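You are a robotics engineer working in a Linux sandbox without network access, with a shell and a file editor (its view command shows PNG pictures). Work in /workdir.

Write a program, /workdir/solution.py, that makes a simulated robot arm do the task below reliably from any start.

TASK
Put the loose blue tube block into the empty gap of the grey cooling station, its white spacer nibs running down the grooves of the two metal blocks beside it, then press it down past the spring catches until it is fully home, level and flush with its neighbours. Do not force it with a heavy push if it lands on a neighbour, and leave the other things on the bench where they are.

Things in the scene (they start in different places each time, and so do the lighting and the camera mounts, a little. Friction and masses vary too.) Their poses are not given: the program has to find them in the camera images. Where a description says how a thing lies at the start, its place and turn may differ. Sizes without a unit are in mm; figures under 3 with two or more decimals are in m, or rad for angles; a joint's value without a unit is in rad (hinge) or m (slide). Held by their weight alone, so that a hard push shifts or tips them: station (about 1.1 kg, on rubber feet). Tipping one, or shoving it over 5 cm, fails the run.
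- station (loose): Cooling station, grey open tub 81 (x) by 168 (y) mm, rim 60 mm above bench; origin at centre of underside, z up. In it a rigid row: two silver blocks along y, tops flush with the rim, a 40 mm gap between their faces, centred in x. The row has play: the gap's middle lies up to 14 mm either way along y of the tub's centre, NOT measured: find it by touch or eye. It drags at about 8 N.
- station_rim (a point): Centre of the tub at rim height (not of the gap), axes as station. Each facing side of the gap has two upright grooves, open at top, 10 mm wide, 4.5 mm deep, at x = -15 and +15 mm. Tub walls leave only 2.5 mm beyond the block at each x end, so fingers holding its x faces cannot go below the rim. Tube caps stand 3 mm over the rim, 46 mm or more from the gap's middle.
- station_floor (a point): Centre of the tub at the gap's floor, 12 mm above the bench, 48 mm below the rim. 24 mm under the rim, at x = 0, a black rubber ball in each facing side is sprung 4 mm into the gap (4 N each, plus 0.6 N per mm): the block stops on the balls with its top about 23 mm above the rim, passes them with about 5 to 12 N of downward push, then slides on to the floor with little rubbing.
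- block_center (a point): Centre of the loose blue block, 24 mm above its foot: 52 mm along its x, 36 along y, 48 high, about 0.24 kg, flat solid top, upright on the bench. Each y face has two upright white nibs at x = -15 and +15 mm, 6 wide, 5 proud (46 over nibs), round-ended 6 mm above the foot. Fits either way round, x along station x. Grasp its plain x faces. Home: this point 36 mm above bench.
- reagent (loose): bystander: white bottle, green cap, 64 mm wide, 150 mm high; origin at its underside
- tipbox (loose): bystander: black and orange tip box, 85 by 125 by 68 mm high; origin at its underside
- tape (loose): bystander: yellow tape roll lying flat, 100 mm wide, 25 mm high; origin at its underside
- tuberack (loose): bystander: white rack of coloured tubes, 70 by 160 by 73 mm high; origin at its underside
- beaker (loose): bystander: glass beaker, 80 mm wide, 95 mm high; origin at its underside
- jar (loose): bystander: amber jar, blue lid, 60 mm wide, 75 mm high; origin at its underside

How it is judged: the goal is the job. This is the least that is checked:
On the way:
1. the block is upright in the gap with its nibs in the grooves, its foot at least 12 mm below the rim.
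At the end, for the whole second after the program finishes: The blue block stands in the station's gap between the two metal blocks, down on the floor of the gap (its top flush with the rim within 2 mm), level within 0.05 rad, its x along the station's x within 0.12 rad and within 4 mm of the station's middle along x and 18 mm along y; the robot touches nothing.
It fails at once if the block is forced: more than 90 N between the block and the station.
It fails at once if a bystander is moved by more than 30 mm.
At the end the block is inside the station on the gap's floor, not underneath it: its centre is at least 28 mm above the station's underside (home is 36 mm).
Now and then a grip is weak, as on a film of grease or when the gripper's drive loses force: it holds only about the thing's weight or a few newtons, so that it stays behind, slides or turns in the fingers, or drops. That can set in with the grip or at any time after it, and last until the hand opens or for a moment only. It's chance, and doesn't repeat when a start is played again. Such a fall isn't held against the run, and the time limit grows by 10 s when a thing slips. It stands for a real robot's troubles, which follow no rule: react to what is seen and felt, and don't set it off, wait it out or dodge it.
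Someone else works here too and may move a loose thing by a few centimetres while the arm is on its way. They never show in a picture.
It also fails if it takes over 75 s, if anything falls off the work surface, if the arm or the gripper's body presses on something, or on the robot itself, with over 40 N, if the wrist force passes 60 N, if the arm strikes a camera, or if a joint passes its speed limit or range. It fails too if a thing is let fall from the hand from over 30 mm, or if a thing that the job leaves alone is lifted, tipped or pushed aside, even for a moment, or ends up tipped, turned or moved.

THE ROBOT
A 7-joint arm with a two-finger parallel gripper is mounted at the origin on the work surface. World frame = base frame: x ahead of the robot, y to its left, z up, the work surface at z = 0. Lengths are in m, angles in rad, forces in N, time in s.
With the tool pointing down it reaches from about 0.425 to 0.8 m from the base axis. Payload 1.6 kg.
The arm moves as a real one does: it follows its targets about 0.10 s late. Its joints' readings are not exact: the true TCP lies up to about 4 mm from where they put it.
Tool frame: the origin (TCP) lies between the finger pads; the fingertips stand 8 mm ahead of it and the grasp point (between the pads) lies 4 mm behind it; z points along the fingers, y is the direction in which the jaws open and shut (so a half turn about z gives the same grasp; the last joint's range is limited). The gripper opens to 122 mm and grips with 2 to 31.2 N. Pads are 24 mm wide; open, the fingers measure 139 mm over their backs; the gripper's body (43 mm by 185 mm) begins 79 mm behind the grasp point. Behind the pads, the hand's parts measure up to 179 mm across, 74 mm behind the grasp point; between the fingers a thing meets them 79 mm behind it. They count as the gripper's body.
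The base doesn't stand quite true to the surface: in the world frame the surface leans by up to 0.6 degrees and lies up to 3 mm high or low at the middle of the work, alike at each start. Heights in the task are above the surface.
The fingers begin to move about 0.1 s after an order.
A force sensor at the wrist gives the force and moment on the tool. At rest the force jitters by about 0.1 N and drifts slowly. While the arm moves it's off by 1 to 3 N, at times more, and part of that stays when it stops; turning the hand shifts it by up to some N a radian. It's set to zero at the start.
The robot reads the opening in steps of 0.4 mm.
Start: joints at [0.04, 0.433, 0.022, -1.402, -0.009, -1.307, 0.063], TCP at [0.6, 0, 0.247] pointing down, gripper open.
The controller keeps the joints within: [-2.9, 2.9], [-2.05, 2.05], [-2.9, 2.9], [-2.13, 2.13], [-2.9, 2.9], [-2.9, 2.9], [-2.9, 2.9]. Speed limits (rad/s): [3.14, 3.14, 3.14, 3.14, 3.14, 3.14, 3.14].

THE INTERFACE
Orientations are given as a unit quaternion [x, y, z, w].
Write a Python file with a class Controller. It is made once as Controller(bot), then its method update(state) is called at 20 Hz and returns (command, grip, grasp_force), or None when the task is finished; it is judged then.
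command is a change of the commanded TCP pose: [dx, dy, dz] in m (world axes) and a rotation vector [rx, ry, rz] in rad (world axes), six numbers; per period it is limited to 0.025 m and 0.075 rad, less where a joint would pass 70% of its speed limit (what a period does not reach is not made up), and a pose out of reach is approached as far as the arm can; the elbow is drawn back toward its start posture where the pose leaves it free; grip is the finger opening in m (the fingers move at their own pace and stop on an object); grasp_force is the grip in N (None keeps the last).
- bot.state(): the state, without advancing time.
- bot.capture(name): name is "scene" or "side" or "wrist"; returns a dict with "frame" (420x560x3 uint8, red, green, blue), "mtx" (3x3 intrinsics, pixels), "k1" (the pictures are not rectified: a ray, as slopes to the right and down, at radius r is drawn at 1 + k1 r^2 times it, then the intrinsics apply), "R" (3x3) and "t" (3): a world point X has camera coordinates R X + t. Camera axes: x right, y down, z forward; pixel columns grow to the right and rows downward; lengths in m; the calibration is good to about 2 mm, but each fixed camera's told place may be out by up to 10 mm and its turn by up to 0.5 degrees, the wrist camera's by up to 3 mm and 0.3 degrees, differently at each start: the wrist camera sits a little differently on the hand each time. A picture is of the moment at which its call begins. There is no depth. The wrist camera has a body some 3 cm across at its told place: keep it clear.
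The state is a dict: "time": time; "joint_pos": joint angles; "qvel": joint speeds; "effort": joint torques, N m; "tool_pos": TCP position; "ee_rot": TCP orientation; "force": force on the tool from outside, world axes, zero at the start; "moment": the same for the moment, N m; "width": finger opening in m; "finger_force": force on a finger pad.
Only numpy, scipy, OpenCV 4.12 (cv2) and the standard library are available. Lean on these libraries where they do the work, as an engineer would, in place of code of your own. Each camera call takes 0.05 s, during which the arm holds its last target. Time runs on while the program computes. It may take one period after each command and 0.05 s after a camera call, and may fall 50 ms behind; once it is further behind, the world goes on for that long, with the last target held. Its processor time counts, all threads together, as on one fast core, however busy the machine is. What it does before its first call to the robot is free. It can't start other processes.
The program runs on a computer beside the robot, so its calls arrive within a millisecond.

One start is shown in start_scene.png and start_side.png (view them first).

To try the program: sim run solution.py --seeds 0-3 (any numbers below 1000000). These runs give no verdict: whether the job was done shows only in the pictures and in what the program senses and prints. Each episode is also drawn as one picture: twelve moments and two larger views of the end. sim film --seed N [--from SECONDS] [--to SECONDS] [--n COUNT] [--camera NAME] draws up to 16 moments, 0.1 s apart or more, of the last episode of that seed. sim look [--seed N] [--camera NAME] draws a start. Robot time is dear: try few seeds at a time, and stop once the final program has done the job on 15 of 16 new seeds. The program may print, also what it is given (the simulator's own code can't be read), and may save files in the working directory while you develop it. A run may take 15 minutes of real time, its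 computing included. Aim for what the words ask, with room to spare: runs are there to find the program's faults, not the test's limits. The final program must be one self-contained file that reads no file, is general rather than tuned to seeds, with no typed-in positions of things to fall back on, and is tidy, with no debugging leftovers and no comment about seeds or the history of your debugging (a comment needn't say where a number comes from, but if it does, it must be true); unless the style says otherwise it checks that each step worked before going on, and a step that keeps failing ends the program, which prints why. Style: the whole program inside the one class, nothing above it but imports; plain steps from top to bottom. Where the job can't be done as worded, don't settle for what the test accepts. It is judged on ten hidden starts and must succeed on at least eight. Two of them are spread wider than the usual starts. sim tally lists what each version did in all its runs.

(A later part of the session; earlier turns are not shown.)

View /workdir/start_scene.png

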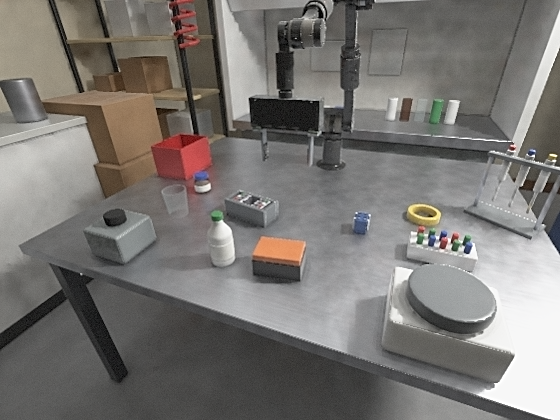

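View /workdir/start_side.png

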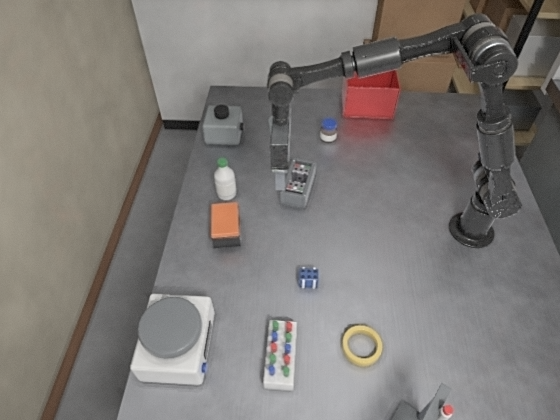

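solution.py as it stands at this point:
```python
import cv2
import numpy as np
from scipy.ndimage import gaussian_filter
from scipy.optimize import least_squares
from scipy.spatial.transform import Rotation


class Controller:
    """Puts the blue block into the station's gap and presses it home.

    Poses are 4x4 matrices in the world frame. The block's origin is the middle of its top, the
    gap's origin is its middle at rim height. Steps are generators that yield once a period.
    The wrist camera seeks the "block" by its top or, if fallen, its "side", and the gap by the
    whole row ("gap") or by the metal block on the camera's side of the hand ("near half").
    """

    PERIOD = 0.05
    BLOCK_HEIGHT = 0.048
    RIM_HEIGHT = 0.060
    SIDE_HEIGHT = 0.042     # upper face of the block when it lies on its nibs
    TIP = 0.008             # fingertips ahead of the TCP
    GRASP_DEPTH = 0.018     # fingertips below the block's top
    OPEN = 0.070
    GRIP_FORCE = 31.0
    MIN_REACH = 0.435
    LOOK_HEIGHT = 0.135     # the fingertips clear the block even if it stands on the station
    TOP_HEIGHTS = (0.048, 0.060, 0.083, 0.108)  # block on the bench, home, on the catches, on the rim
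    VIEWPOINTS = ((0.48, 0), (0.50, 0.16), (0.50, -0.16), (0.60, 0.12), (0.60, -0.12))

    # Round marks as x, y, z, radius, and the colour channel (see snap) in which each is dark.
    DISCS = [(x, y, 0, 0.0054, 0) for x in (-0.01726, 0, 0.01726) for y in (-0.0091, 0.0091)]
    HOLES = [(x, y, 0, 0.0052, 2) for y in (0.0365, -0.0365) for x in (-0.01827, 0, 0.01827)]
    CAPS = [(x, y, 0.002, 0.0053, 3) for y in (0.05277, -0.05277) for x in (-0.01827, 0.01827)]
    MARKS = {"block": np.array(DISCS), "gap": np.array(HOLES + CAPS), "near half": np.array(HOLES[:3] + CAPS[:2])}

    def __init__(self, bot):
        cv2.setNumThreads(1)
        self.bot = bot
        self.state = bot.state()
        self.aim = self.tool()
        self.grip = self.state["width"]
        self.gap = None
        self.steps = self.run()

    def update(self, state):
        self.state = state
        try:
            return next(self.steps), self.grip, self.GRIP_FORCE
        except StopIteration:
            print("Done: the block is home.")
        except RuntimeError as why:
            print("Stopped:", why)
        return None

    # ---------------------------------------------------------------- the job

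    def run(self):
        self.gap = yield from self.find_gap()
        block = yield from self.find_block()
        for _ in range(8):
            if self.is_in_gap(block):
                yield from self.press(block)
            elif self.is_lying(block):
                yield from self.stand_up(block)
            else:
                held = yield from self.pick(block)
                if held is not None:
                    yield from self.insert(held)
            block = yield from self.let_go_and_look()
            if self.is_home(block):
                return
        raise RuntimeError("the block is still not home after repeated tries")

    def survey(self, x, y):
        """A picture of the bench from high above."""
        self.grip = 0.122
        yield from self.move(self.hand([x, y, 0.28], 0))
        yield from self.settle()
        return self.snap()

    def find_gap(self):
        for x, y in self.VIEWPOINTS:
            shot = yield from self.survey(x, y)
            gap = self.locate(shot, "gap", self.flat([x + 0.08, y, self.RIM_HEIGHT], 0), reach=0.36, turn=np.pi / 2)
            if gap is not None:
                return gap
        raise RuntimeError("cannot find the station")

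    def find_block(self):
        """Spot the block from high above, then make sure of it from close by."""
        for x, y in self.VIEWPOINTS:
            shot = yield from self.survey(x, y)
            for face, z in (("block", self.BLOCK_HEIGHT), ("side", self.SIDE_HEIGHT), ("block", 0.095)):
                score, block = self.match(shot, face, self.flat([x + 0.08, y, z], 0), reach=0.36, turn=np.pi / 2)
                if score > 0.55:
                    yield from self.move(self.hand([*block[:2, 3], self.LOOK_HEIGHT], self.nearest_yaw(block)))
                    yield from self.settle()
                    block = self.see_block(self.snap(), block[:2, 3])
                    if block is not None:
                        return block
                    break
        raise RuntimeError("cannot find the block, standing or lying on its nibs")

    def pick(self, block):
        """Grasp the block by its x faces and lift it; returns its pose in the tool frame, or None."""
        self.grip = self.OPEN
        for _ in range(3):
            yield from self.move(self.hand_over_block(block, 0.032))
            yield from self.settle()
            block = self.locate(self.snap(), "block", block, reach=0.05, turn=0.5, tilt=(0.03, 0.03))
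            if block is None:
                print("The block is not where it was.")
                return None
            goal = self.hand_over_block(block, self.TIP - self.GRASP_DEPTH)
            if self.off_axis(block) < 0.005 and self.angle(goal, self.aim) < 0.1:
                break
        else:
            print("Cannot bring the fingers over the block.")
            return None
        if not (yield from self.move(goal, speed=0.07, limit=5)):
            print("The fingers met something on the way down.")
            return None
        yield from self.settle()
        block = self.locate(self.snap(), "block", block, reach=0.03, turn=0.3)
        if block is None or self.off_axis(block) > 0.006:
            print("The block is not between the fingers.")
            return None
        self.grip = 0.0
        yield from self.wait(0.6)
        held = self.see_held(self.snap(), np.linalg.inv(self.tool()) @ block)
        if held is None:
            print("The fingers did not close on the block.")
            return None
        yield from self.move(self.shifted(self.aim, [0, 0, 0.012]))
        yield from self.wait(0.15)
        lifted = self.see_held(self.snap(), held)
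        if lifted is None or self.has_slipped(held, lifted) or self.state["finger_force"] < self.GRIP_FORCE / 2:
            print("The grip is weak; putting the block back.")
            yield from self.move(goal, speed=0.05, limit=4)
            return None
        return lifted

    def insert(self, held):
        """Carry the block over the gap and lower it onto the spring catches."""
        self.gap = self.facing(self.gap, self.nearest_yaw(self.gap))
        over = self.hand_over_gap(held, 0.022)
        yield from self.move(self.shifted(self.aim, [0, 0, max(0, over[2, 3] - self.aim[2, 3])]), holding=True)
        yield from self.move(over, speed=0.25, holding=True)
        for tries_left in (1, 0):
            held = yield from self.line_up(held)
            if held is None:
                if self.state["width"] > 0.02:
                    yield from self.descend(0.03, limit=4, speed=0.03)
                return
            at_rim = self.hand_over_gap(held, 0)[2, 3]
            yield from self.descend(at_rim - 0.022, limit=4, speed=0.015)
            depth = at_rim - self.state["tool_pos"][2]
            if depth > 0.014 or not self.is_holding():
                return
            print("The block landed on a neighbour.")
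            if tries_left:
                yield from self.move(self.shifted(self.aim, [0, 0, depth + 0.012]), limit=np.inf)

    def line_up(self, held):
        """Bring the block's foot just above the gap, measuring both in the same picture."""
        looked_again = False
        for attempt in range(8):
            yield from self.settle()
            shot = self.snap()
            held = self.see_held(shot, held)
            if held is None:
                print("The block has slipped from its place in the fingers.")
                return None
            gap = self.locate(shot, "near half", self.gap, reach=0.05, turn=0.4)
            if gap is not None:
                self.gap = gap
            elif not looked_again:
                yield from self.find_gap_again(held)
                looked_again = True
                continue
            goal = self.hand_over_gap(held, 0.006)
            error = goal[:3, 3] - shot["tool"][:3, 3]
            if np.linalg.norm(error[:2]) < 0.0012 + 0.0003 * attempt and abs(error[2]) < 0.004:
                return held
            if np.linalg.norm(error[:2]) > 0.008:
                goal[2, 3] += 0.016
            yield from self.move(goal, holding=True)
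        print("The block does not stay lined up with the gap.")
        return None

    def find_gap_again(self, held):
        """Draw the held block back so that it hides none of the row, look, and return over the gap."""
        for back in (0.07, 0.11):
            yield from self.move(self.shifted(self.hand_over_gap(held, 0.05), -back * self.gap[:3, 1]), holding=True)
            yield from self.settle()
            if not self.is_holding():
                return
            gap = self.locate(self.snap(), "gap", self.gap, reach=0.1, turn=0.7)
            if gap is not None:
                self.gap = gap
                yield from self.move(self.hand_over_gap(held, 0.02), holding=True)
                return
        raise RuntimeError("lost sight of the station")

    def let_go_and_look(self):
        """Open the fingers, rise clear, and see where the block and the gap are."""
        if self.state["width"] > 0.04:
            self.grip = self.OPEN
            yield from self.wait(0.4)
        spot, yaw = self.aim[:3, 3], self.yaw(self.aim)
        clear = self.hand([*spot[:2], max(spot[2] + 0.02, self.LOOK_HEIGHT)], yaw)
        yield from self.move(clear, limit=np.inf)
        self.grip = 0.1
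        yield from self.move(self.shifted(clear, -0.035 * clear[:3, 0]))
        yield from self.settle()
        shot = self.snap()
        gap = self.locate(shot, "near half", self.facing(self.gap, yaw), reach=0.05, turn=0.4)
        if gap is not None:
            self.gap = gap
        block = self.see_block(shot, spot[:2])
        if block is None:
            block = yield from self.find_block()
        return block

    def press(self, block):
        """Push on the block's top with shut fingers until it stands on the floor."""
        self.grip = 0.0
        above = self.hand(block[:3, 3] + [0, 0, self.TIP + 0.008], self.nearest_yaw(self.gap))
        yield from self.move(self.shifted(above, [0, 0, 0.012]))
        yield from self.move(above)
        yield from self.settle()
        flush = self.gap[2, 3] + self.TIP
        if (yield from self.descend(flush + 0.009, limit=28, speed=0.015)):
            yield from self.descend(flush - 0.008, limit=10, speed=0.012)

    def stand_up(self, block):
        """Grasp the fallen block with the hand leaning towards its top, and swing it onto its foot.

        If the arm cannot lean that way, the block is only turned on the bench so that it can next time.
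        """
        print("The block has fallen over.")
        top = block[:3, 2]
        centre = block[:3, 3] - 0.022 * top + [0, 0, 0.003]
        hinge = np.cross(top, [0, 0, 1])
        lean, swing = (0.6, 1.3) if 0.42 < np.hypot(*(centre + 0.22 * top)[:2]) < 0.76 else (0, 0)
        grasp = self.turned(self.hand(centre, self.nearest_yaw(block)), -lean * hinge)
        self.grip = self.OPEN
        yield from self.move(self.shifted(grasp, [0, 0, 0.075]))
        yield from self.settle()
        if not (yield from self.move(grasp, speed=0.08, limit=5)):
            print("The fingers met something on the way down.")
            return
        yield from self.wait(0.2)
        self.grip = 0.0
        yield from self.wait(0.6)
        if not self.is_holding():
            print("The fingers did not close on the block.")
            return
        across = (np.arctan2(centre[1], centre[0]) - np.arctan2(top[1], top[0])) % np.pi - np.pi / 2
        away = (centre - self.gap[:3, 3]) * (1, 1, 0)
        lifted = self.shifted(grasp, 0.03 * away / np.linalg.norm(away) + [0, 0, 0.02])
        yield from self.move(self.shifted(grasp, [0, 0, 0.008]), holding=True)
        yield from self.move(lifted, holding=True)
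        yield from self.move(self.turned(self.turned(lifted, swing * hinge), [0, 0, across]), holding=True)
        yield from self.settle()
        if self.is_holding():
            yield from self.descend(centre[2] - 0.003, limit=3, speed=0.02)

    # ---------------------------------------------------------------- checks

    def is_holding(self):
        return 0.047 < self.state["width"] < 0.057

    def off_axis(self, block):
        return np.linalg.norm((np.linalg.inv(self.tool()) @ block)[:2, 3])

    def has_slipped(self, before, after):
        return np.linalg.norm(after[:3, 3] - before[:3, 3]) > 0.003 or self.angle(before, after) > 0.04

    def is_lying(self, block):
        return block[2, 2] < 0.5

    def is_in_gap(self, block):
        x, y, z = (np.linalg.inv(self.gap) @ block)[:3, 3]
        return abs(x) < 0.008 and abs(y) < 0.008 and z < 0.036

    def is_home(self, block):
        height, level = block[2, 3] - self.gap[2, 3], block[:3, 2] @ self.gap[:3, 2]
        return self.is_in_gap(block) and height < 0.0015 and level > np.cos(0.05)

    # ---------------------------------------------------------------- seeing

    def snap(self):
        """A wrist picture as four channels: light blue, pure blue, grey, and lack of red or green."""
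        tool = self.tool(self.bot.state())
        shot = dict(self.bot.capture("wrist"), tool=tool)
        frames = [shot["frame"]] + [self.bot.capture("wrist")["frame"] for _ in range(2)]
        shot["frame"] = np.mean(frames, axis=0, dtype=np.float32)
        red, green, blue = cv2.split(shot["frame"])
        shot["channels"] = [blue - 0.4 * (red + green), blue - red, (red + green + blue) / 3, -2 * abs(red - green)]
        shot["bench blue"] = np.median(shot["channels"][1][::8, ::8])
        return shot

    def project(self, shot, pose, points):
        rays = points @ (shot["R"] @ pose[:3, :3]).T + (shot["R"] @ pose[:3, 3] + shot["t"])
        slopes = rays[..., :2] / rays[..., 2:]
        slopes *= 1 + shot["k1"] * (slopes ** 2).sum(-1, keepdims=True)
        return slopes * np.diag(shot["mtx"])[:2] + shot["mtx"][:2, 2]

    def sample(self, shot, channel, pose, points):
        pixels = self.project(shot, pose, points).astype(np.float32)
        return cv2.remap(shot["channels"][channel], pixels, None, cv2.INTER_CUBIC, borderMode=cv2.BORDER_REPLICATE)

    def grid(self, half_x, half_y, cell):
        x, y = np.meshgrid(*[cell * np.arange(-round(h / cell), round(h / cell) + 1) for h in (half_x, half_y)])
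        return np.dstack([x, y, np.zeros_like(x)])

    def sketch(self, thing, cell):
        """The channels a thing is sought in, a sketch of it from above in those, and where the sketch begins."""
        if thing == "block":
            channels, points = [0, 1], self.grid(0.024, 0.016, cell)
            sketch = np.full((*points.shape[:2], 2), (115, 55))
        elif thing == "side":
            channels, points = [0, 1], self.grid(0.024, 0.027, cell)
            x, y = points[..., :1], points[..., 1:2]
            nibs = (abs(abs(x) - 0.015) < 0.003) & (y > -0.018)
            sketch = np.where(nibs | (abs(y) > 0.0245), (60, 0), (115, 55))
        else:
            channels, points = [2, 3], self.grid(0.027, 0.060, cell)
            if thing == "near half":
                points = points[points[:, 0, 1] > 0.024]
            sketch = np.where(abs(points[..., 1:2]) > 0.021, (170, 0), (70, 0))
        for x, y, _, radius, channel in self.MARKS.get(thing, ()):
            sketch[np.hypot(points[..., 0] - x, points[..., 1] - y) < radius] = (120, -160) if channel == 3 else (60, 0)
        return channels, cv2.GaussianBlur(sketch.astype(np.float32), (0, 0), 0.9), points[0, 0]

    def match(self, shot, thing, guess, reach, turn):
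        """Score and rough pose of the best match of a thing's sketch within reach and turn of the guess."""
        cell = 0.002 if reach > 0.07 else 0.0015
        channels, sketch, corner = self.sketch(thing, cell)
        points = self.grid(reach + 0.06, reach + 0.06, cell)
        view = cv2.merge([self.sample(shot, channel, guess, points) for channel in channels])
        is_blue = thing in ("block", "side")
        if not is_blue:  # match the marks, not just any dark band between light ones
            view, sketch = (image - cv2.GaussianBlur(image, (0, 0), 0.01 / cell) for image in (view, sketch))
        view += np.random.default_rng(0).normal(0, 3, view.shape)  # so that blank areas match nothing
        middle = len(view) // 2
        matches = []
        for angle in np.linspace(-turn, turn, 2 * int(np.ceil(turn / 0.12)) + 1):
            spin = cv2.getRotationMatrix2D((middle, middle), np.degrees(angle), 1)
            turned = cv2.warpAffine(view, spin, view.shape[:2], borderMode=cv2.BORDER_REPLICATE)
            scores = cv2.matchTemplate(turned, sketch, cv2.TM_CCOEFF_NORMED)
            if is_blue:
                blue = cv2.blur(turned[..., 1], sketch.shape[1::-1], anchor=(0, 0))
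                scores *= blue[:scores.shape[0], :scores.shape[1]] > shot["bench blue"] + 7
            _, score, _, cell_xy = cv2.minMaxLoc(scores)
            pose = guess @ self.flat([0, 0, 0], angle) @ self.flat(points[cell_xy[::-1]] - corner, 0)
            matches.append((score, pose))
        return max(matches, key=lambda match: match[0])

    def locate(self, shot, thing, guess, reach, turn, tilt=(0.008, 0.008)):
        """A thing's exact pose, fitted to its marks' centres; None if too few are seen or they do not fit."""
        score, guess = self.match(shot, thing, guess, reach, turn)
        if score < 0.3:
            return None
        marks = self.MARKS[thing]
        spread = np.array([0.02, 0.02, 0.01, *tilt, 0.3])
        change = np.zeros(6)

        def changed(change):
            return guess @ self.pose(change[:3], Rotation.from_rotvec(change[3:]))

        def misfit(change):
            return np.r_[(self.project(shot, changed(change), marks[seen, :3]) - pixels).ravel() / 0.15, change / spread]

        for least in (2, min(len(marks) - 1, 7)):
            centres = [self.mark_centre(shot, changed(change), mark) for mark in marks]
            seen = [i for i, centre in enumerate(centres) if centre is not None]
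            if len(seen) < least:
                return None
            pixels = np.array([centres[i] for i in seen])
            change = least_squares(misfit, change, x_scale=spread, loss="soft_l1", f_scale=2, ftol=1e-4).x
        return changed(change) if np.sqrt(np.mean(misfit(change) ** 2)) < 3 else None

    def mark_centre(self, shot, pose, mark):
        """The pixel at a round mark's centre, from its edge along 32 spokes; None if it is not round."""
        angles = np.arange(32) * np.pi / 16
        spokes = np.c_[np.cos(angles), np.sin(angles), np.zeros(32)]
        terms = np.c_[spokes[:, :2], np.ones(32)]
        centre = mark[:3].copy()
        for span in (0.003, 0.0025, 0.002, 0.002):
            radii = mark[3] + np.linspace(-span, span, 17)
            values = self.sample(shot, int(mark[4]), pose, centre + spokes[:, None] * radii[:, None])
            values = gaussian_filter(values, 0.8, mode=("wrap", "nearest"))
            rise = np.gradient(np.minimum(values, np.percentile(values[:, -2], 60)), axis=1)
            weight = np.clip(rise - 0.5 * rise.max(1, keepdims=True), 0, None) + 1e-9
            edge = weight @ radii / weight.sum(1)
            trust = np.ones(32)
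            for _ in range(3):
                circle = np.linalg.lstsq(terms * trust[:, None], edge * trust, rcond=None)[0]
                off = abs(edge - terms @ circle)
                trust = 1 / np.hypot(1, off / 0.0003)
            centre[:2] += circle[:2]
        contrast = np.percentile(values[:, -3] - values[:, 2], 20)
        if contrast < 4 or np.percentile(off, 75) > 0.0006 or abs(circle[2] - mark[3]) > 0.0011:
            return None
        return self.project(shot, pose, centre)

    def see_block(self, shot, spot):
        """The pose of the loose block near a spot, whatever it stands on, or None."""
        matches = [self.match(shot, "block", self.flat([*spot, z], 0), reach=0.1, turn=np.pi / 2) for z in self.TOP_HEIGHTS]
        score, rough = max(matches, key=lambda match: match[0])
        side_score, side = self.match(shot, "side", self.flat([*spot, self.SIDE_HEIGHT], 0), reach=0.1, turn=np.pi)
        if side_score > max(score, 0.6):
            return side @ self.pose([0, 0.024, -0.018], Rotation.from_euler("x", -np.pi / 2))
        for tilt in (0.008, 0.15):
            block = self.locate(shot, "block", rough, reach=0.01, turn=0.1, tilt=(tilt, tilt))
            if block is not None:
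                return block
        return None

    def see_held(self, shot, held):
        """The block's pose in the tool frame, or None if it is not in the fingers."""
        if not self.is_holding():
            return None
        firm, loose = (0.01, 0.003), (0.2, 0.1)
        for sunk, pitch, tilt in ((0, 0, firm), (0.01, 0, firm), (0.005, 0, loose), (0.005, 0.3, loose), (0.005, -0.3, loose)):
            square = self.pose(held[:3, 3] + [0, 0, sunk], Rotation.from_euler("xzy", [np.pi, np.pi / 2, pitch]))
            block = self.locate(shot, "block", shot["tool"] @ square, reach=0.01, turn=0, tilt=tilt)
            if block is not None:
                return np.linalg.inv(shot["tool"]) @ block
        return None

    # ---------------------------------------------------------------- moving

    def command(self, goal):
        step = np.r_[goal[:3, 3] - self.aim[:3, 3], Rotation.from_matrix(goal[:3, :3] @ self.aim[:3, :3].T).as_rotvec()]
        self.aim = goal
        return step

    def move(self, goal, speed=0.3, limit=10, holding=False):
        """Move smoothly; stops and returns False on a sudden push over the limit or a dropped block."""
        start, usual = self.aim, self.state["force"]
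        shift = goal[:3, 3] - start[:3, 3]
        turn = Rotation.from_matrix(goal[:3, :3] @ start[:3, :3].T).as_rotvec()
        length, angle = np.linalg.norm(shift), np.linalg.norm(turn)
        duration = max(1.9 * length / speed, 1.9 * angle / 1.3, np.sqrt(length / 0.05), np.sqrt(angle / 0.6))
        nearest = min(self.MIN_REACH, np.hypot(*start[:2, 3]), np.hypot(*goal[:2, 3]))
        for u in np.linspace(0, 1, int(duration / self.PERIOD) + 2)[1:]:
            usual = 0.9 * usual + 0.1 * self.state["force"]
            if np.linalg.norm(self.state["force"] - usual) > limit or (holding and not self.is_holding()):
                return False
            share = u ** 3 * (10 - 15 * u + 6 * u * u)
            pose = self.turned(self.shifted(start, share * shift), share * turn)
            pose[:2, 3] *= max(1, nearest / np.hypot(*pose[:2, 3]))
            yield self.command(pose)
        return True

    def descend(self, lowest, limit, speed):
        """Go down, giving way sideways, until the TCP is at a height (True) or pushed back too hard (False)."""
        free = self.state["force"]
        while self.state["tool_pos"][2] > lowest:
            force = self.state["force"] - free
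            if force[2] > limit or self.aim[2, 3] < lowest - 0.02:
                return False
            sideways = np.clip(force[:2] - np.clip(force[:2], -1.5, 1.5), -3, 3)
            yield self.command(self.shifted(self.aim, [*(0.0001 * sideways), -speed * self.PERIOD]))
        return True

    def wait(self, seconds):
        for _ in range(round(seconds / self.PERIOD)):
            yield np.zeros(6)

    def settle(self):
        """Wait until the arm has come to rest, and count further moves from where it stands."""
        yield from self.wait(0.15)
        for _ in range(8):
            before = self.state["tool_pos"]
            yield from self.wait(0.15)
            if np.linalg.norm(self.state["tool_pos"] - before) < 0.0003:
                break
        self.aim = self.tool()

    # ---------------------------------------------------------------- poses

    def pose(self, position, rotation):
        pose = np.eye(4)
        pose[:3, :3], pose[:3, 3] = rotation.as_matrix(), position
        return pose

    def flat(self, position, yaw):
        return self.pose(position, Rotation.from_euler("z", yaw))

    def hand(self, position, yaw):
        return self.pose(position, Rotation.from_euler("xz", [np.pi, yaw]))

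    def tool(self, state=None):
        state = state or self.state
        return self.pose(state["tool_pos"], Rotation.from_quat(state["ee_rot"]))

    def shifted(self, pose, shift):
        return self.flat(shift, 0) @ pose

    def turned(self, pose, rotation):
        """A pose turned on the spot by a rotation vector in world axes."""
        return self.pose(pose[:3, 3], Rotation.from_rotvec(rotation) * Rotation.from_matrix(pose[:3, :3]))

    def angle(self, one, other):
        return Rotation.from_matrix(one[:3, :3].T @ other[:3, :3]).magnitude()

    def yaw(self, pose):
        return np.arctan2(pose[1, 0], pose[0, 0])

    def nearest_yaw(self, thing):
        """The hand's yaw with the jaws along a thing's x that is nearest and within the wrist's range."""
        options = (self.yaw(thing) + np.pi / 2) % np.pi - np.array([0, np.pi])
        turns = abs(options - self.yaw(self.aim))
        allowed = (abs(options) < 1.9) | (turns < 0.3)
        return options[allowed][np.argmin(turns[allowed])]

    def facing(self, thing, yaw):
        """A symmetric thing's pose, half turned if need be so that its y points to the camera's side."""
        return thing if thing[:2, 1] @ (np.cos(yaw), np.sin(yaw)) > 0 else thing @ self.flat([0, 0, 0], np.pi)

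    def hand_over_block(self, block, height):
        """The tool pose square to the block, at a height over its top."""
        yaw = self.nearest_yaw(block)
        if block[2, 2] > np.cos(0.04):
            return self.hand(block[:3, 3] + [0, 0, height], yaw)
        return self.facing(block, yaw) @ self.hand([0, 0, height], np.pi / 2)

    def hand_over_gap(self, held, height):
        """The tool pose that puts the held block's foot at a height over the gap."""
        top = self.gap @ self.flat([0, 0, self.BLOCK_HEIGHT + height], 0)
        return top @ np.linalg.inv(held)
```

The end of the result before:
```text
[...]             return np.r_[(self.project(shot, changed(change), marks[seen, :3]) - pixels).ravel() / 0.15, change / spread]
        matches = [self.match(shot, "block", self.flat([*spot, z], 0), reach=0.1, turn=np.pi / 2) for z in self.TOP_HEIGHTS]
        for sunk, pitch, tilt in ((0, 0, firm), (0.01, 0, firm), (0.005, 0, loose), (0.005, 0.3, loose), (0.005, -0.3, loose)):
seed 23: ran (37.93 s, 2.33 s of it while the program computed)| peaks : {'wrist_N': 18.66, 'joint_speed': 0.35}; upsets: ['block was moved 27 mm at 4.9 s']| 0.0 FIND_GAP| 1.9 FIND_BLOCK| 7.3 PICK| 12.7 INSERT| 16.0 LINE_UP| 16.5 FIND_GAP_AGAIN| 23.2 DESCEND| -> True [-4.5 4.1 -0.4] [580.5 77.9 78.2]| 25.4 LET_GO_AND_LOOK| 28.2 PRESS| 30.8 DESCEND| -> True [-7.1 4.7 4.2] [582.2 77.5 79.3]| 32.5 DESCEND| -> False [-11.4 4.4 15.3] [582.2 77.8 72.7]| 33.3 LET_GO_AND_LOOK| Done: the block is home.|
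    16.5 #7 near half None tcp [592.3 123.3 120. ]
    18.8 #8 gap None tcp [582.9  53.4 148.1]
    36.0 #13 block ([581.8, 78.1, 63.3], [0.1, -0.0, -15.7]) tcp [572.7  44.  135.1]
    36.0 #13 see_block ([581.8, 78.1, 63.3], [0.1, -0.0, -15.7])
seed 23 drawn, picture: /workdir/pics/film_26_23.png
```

```bash
cd /workdir; python3 - <<'E'
s=open('solution.py').read()
def rep(a,b):
    global s
    assert a in s,a
    s=s.replace(a,b)
rep('''            return np.r_[(self.project(shot, changed(change), marks[seen, :3]) - pixels).ravel() / 0.15, change / spread]
''','''            errors = self.project(shot, changed(change), marks[seen, :3]) - pixels
            return np.r_[errors.ravel() / 0.15, change / spread]
''')
rep("reach=0.1, turn=np.pi / 2) for z in","reach=0.1, turn=np.pi / 2)\n                   for z in")
rep("(0.005, 0, loose), (0.005, 0.3","(0.005, 0, loose),\n                                  (0.005, 0.3")
rep('''        step = np.r_[goal[:3, 3] - self.aim[:3, 3], Rotation.from_matrix(goal[:3, :3] @ self.aim[:3, :3].T).as_rotvec()]
''','''        """The change that takes the commanded pose to the goal."""
        turn = Rotation.from_matrix(goal[:3, :3] @ self.aim[:3, :3].T).as_rotvec()
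        step = np.r_[goal[:3, 3] - self.aim[:3, 3], turn]
''')
rep("    VIEWPOINTS = (","    # Hand positions from which the wrist camera covers the bench within reach.\n    VIEWPOINTS = (")
rep('''        top = self.gap @ self.flat([0, 0, self.BLOCK_HEIGHT + height], 0)
        return top @ np.linalg.inv(held)''','''        return self.gap @ self.flat([0, 0, self.BLOCK_HEIGHT + height], 0) @ np.linalg.inv(held)''')
open('solution.py','w').write(s)
E
md5sum solution.py; for r in 5000-5003 5004-5007; do sim run solution.py --seeds $r | sed 's/(forces smoothed.*limit)//'; done | tee d/final1.txt
cat > ends.py <<'E'
import cv2,numpy as np,re,sys
fs=re.findall(r'picture: (\S+)',open(sys.argv[1]).read()); im=[cv2.resize(cv2.imread(f)[675:],None,fx=.8,fy=.8,interpolation=cv2.INTER_AREA) for f in fs]
cv2.imwrite('a.png',np.vstack([np.hstack(im[i:i+2]) for i in range(0,len(im),2)]))
E
python3 ends.py d/final1.txt
```

View /workdir/a.png

```text
cd90afe05b41ce011d8dc1de7a11f9b9  solution.py
seed 5000: ran (33.72 s, 2.33 s of it while the program computed)
  peaks : {'wrist_N': 15.86, 'joint_speed': 0.47}; upsets: ['block was moved 32 mm at 4.9 s']
  printed:
    Done: the block is home.
seed 5001: ran (33.37 s, 2.42 s of it while the program computed)
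  peaks : {'wrist_N': 16.61, 'joint_speed': 0.34}
  printed:
    Done: the block is home.
seed 5002: ran (40.48 s, 2.88 s of it while the program computed)
  peaks : {'wrist_N': 14.82, 'joint_speed': 0.27}; upsets: ['block was moved 31 mm at 9.7 s']
  printed:
    Done: the block is home.
seed 5003: ran (33.87 s, 2.47 s of it while the program computed)
  peaks : {'wrist_N': 18.98, 'joint_speed': 0.14}; upsets: ['block was moved 25 mm at 5.5 s']
  printed:
    Done: the block is home.
seed 5000 drawn, picture: /workdir/pics/film_30_5000.png
seed 5001 drawn, picture: /workdir/pics/film_30_5001.png
seed 5002 drawn, picture: /workdir/pics/film_30_5002.png
seed 5003 drawn, picture: /workdir/pics/film_30_5003.png
4 run
seed 5004: ran (42.81 s, 3.21 s of it while the program computed)
  peaks : {'wrist_N': 17.11, 'joint_speed': 0.42}
  printed:
    Done: the block is home.
seed 5005: ran (32.1 s, 2.3 s of it while the program computed)
  peaks : {'wrist_N': 17.36, 'joint_speed': 0.45}
  printed:
    Done: the block is home.
seed 5006: ran (43.42 s, 2.77 s of it while the program computed)
  peaks : {'wrist_N': 15.37, 'joint_speed': 0.29}
  printed:
    The grip is weak; putting the block back.
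    Done: the block is home.
seed 5007: ran (32.75 s, 2.35 s of it while the program computed)
  peaks : {'wrist_N': 17.17, 'joint_speed': 0.46}
  printed:
    Done: the block is home.
seed 5004 drawn, picture: /workdir/pics/film_34_5004.png
seed 5005 drawn, picture: /workdir/pics/film_34_5005.png
seed 5006 drawn, picture: /workdir/pics/film_34_5006.png
seed 5007 drawn, picture: /workdir/pics/film_34_5007.png
4 run
```

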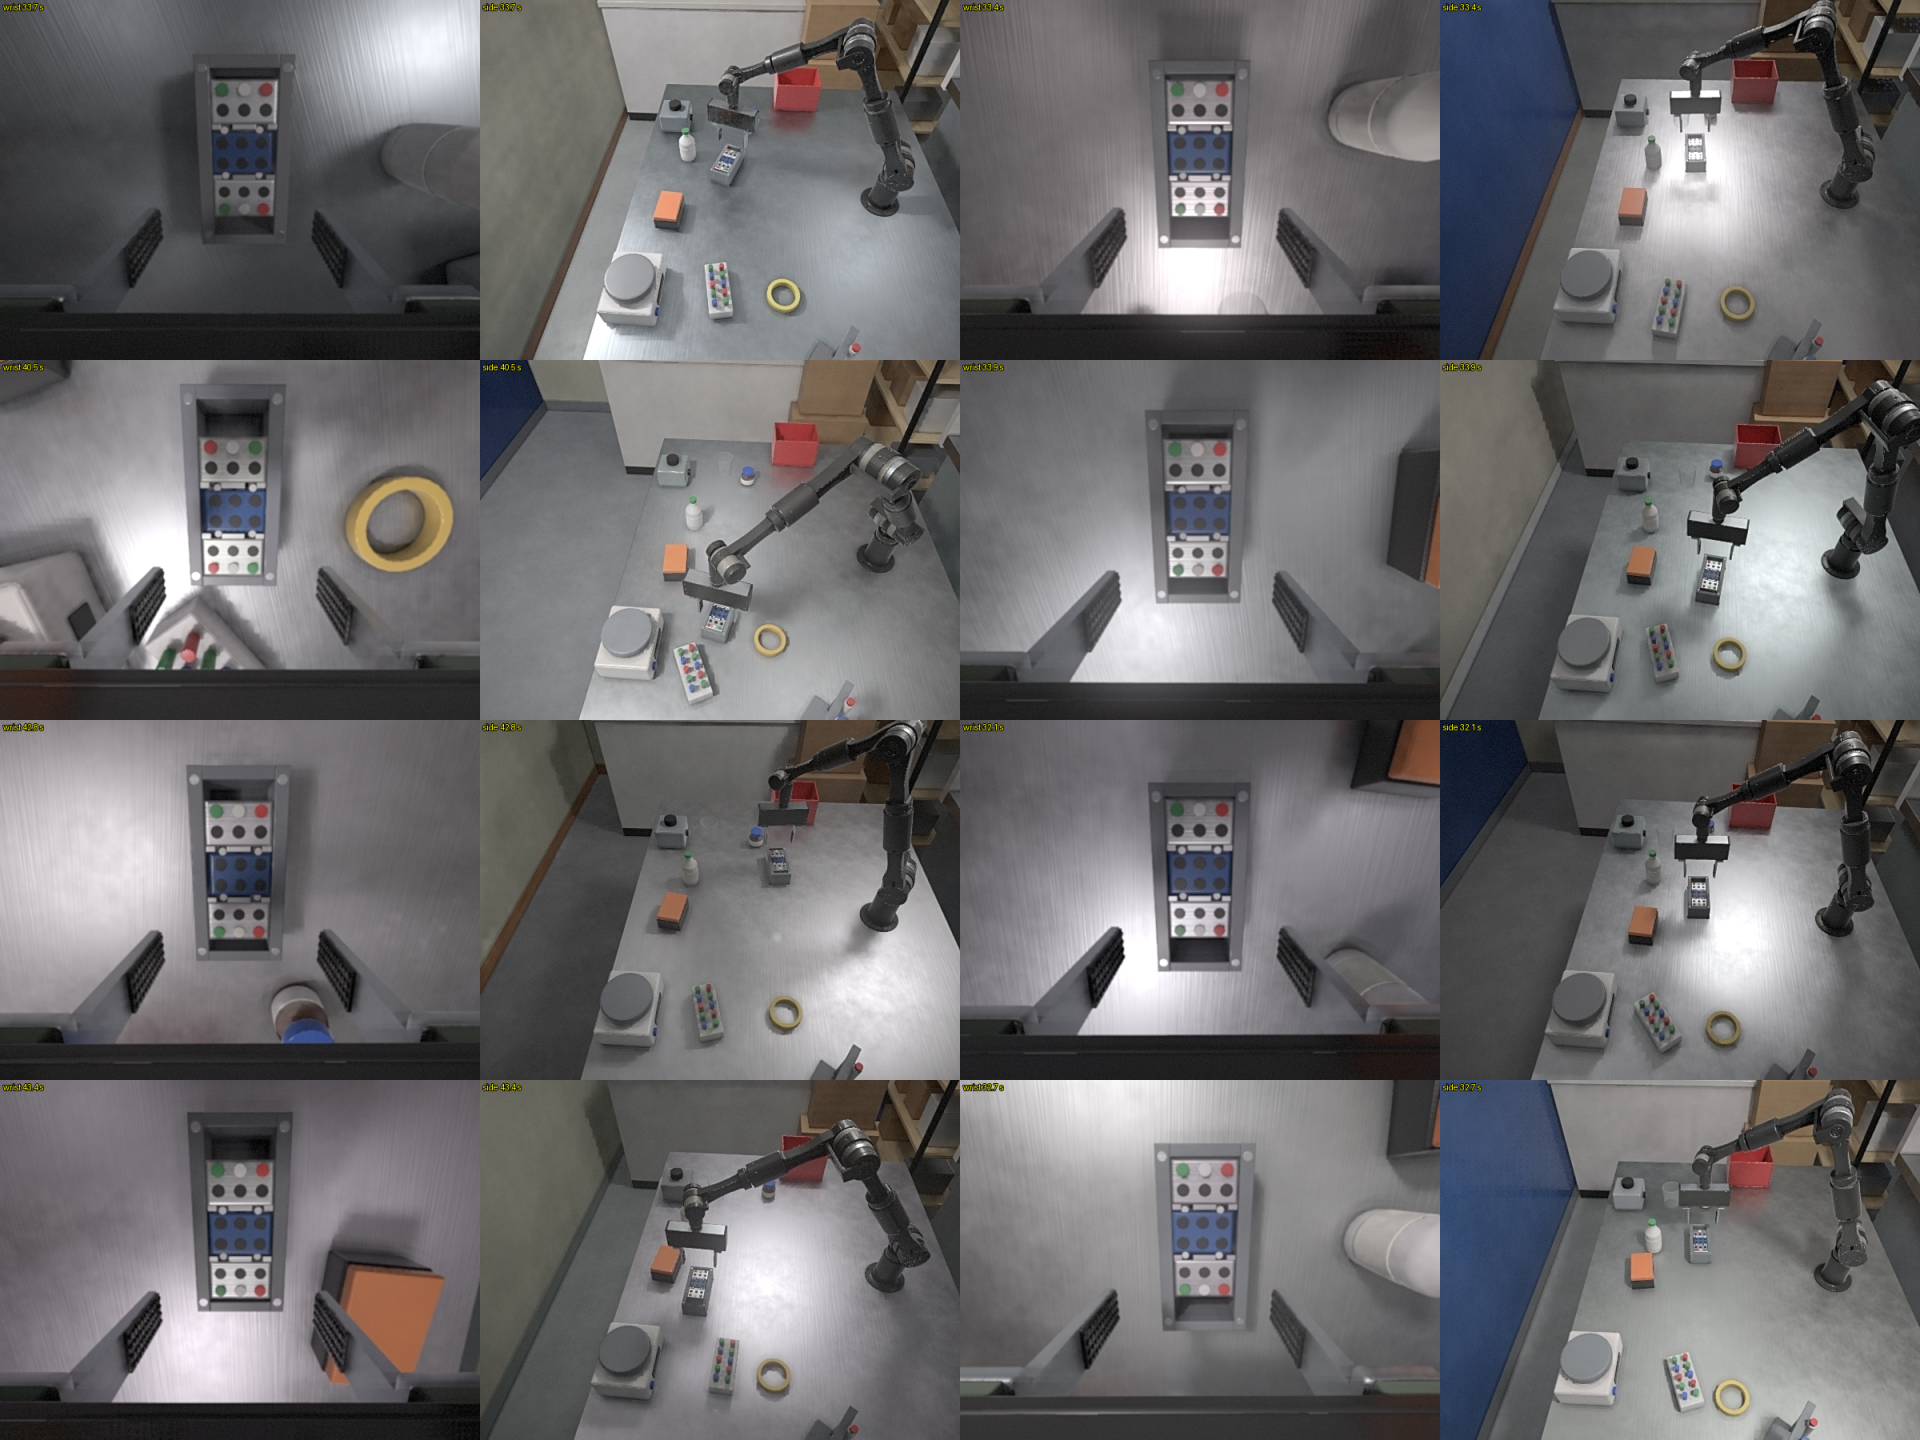

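```bash
cd /workdir; for r in 5008-5011 5012-5015; do sim run solution.py --seeds $r | sed 's/(forces smoothed.*limit)//'; done | tee d/final2.txt; python3 ends.py d/final2.txt; md5sum solution.py; sim tally | tail -25
```

View /workdir/a.png

```text
seed 5008: ran (35.92 s, 2.07 s of it while the program computed)
  peaks : {'wrist_N': 18.23, 'joint_speed': 0.27}
  printed:
    Done: the block is home.
seed 5009: ran (32.45 s, 2.3 s of it while the program computed)
  peaks : {'wrist_N': 17.71, 'joint_speed': 0.35}; upsets: ['block was moved 29 mm at 4.8 s']
  printed:
    Done: the block is home.
seed 5010: ran (42.59 s, 2.64 s of it while the program computed)
  peaks : {'wrist_N': 13.89, 'joint_speed': 0.43}; upsets: ['block was moved 34 mm at 5.2 s']
  printed:
    The grip is weak; putting the block back.
    Done: the block is home.
seed 5011: ran (36.12 s, 2.22 s of it while the program computed)
  peaks : {'wrist_N': 16.05, 'joint_speed': 0.3}
  printed:
    Done: the block is home.
seed 5008 drawn, picture: /workdir/pics/film_38_5008.png
seed 5009 drawn, picture: /workdir/pics/film_38_5009.png
seed 5010 drawn, picture: /workdir/pics/film_38_5010.png
seed 5011 drawn, picture: /workdir/pics/film_38_5011.png
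4 run
seed 5012: ran (33.22 s, 2.12 s of it while the program computed)
  peaks : {'wrist_N': 19.04, 'joint_speed': 0.28}
  printed:
    Done: the block is home.
seed 5013: ran (35.92 s, 2.32 s of it while the program computed)
  peaks : {'wrist_N': 16.49, 'joint_speed': 0.38}; upsets: ['block was moved 25 mm at 5.6 s']
  printed:
    Done: the block is home.
seed 5014: ran (32.88 s, 2.33 s of it while the program computed)
  peaks : {'wrist_N': 17.45, 'joint_speed': 0.28}
  printed:
    Done: the block is home.
seed 5015: ran (32.26 s, 2.31 s of it while the program computed)
  peaks : {'wrist_N': 18.8, 'joint_speed': 0.27}; upsets: ['block was moved 31 mm at 5.2 s']
  printed:
    Done: the block is home.
seed 5012 drawn, picture: /workdir/pics/film_42_5012.png
seed 5013 drawn, picture: /workdir/pics/film_42_5013.png
seed 5014 drawn, picture: /workdir/pics/film_42_5014.png
seed 5015 drawn, picture: /workdir/pics/film_42_5015.png
4 run
cd90afe05b41ce011d8dc1de7a11f9b9  solution.py
versions 1-5: 9 runs
version 6, dev.py: 6 runs, on seeds 6,9,12,15,22,28; peak wrist force 20 N, highest fall 0 mm, largest shift of a thing to be left alone 0 mm
version 7, dev.py: 2 runs, on seeds 17,24; peak wrist force 20 N, highest fall 0 mm, largest shift of a thing to be left alone 0 mm
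version 8, inj.py: 1 runs, on seeds 4; peak wrist force 21 N, highest fall 0 mm, largest shift of a thing to be left alone 0 mm
version 9, inj.py: 1 runs, on seeds 7; peak wrist force 2 N, highest fall 15 mm, largest shift of a thing to be left alone 0 mm
version 10, inj.py: 1 runs, on seeds 5; peak wrist force 7 N, highest fall 10 mm, largest shift of a thing to be left alone 0 mm
version 11, inj.py: 1 runs, on seeds 5; peak wrist force 21 N, highest fall 10 mm, largest shift of a thing to be left alone 0 mm
version 12, inj.py: 1 runs, on seeds 19; peak wrist force 3 N, highest fall 61 mm, largest shift of a thing to be left alone 0 mm
version 13, inj.py: 1 runs, on seeds 23; peak wrist force 16 N, highest fall 0 mm, largest shift of a thing to be left alone 0 mm
version 14, inj.py: 1 runs, on seeds 19; peak wrist force 17 N, highest fall 44 mm, largest shift of a thing to be left alone 0 mm
version 15, inj.py: 1 runs, on seeds 7; peak wrist force 15 N, highest fall 17 mm, largest shift of a thing to be left alone 0 mm
version 16, inj.py: 1 runs, on seeds 23; peak wrist force 19 N, highest fall 0 mm, largest shift of a thing to be left alone 0 mm
version 17, solution.py as it stands: 16 runs, on seeds 5000-5015; peak wrist force 19 N, highest fall 0 mm, largest shift of a thing to be left alone 0 mm
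```

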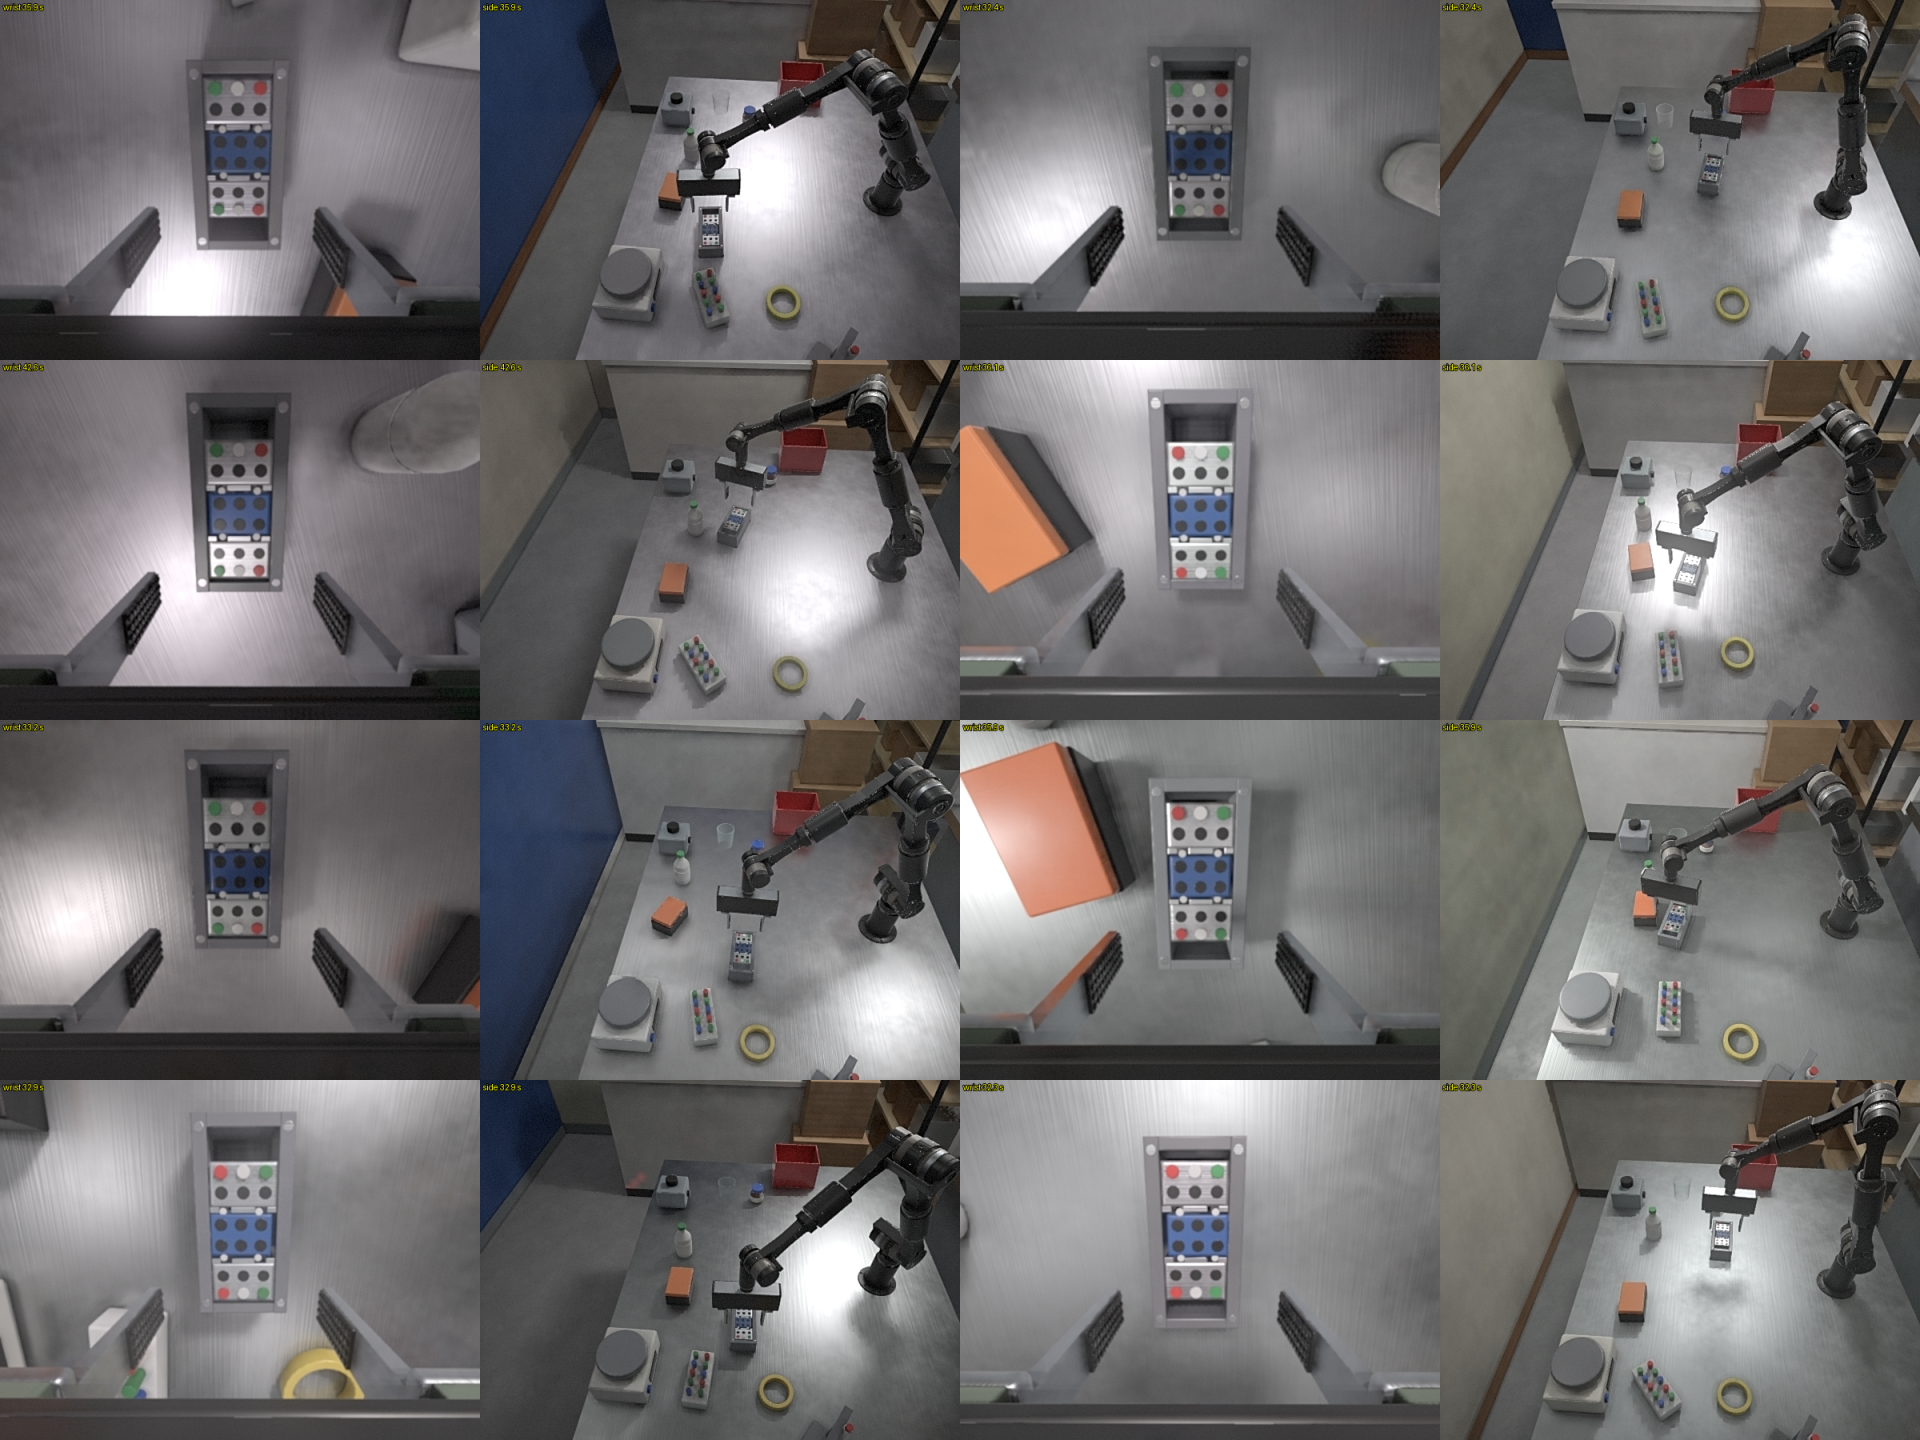

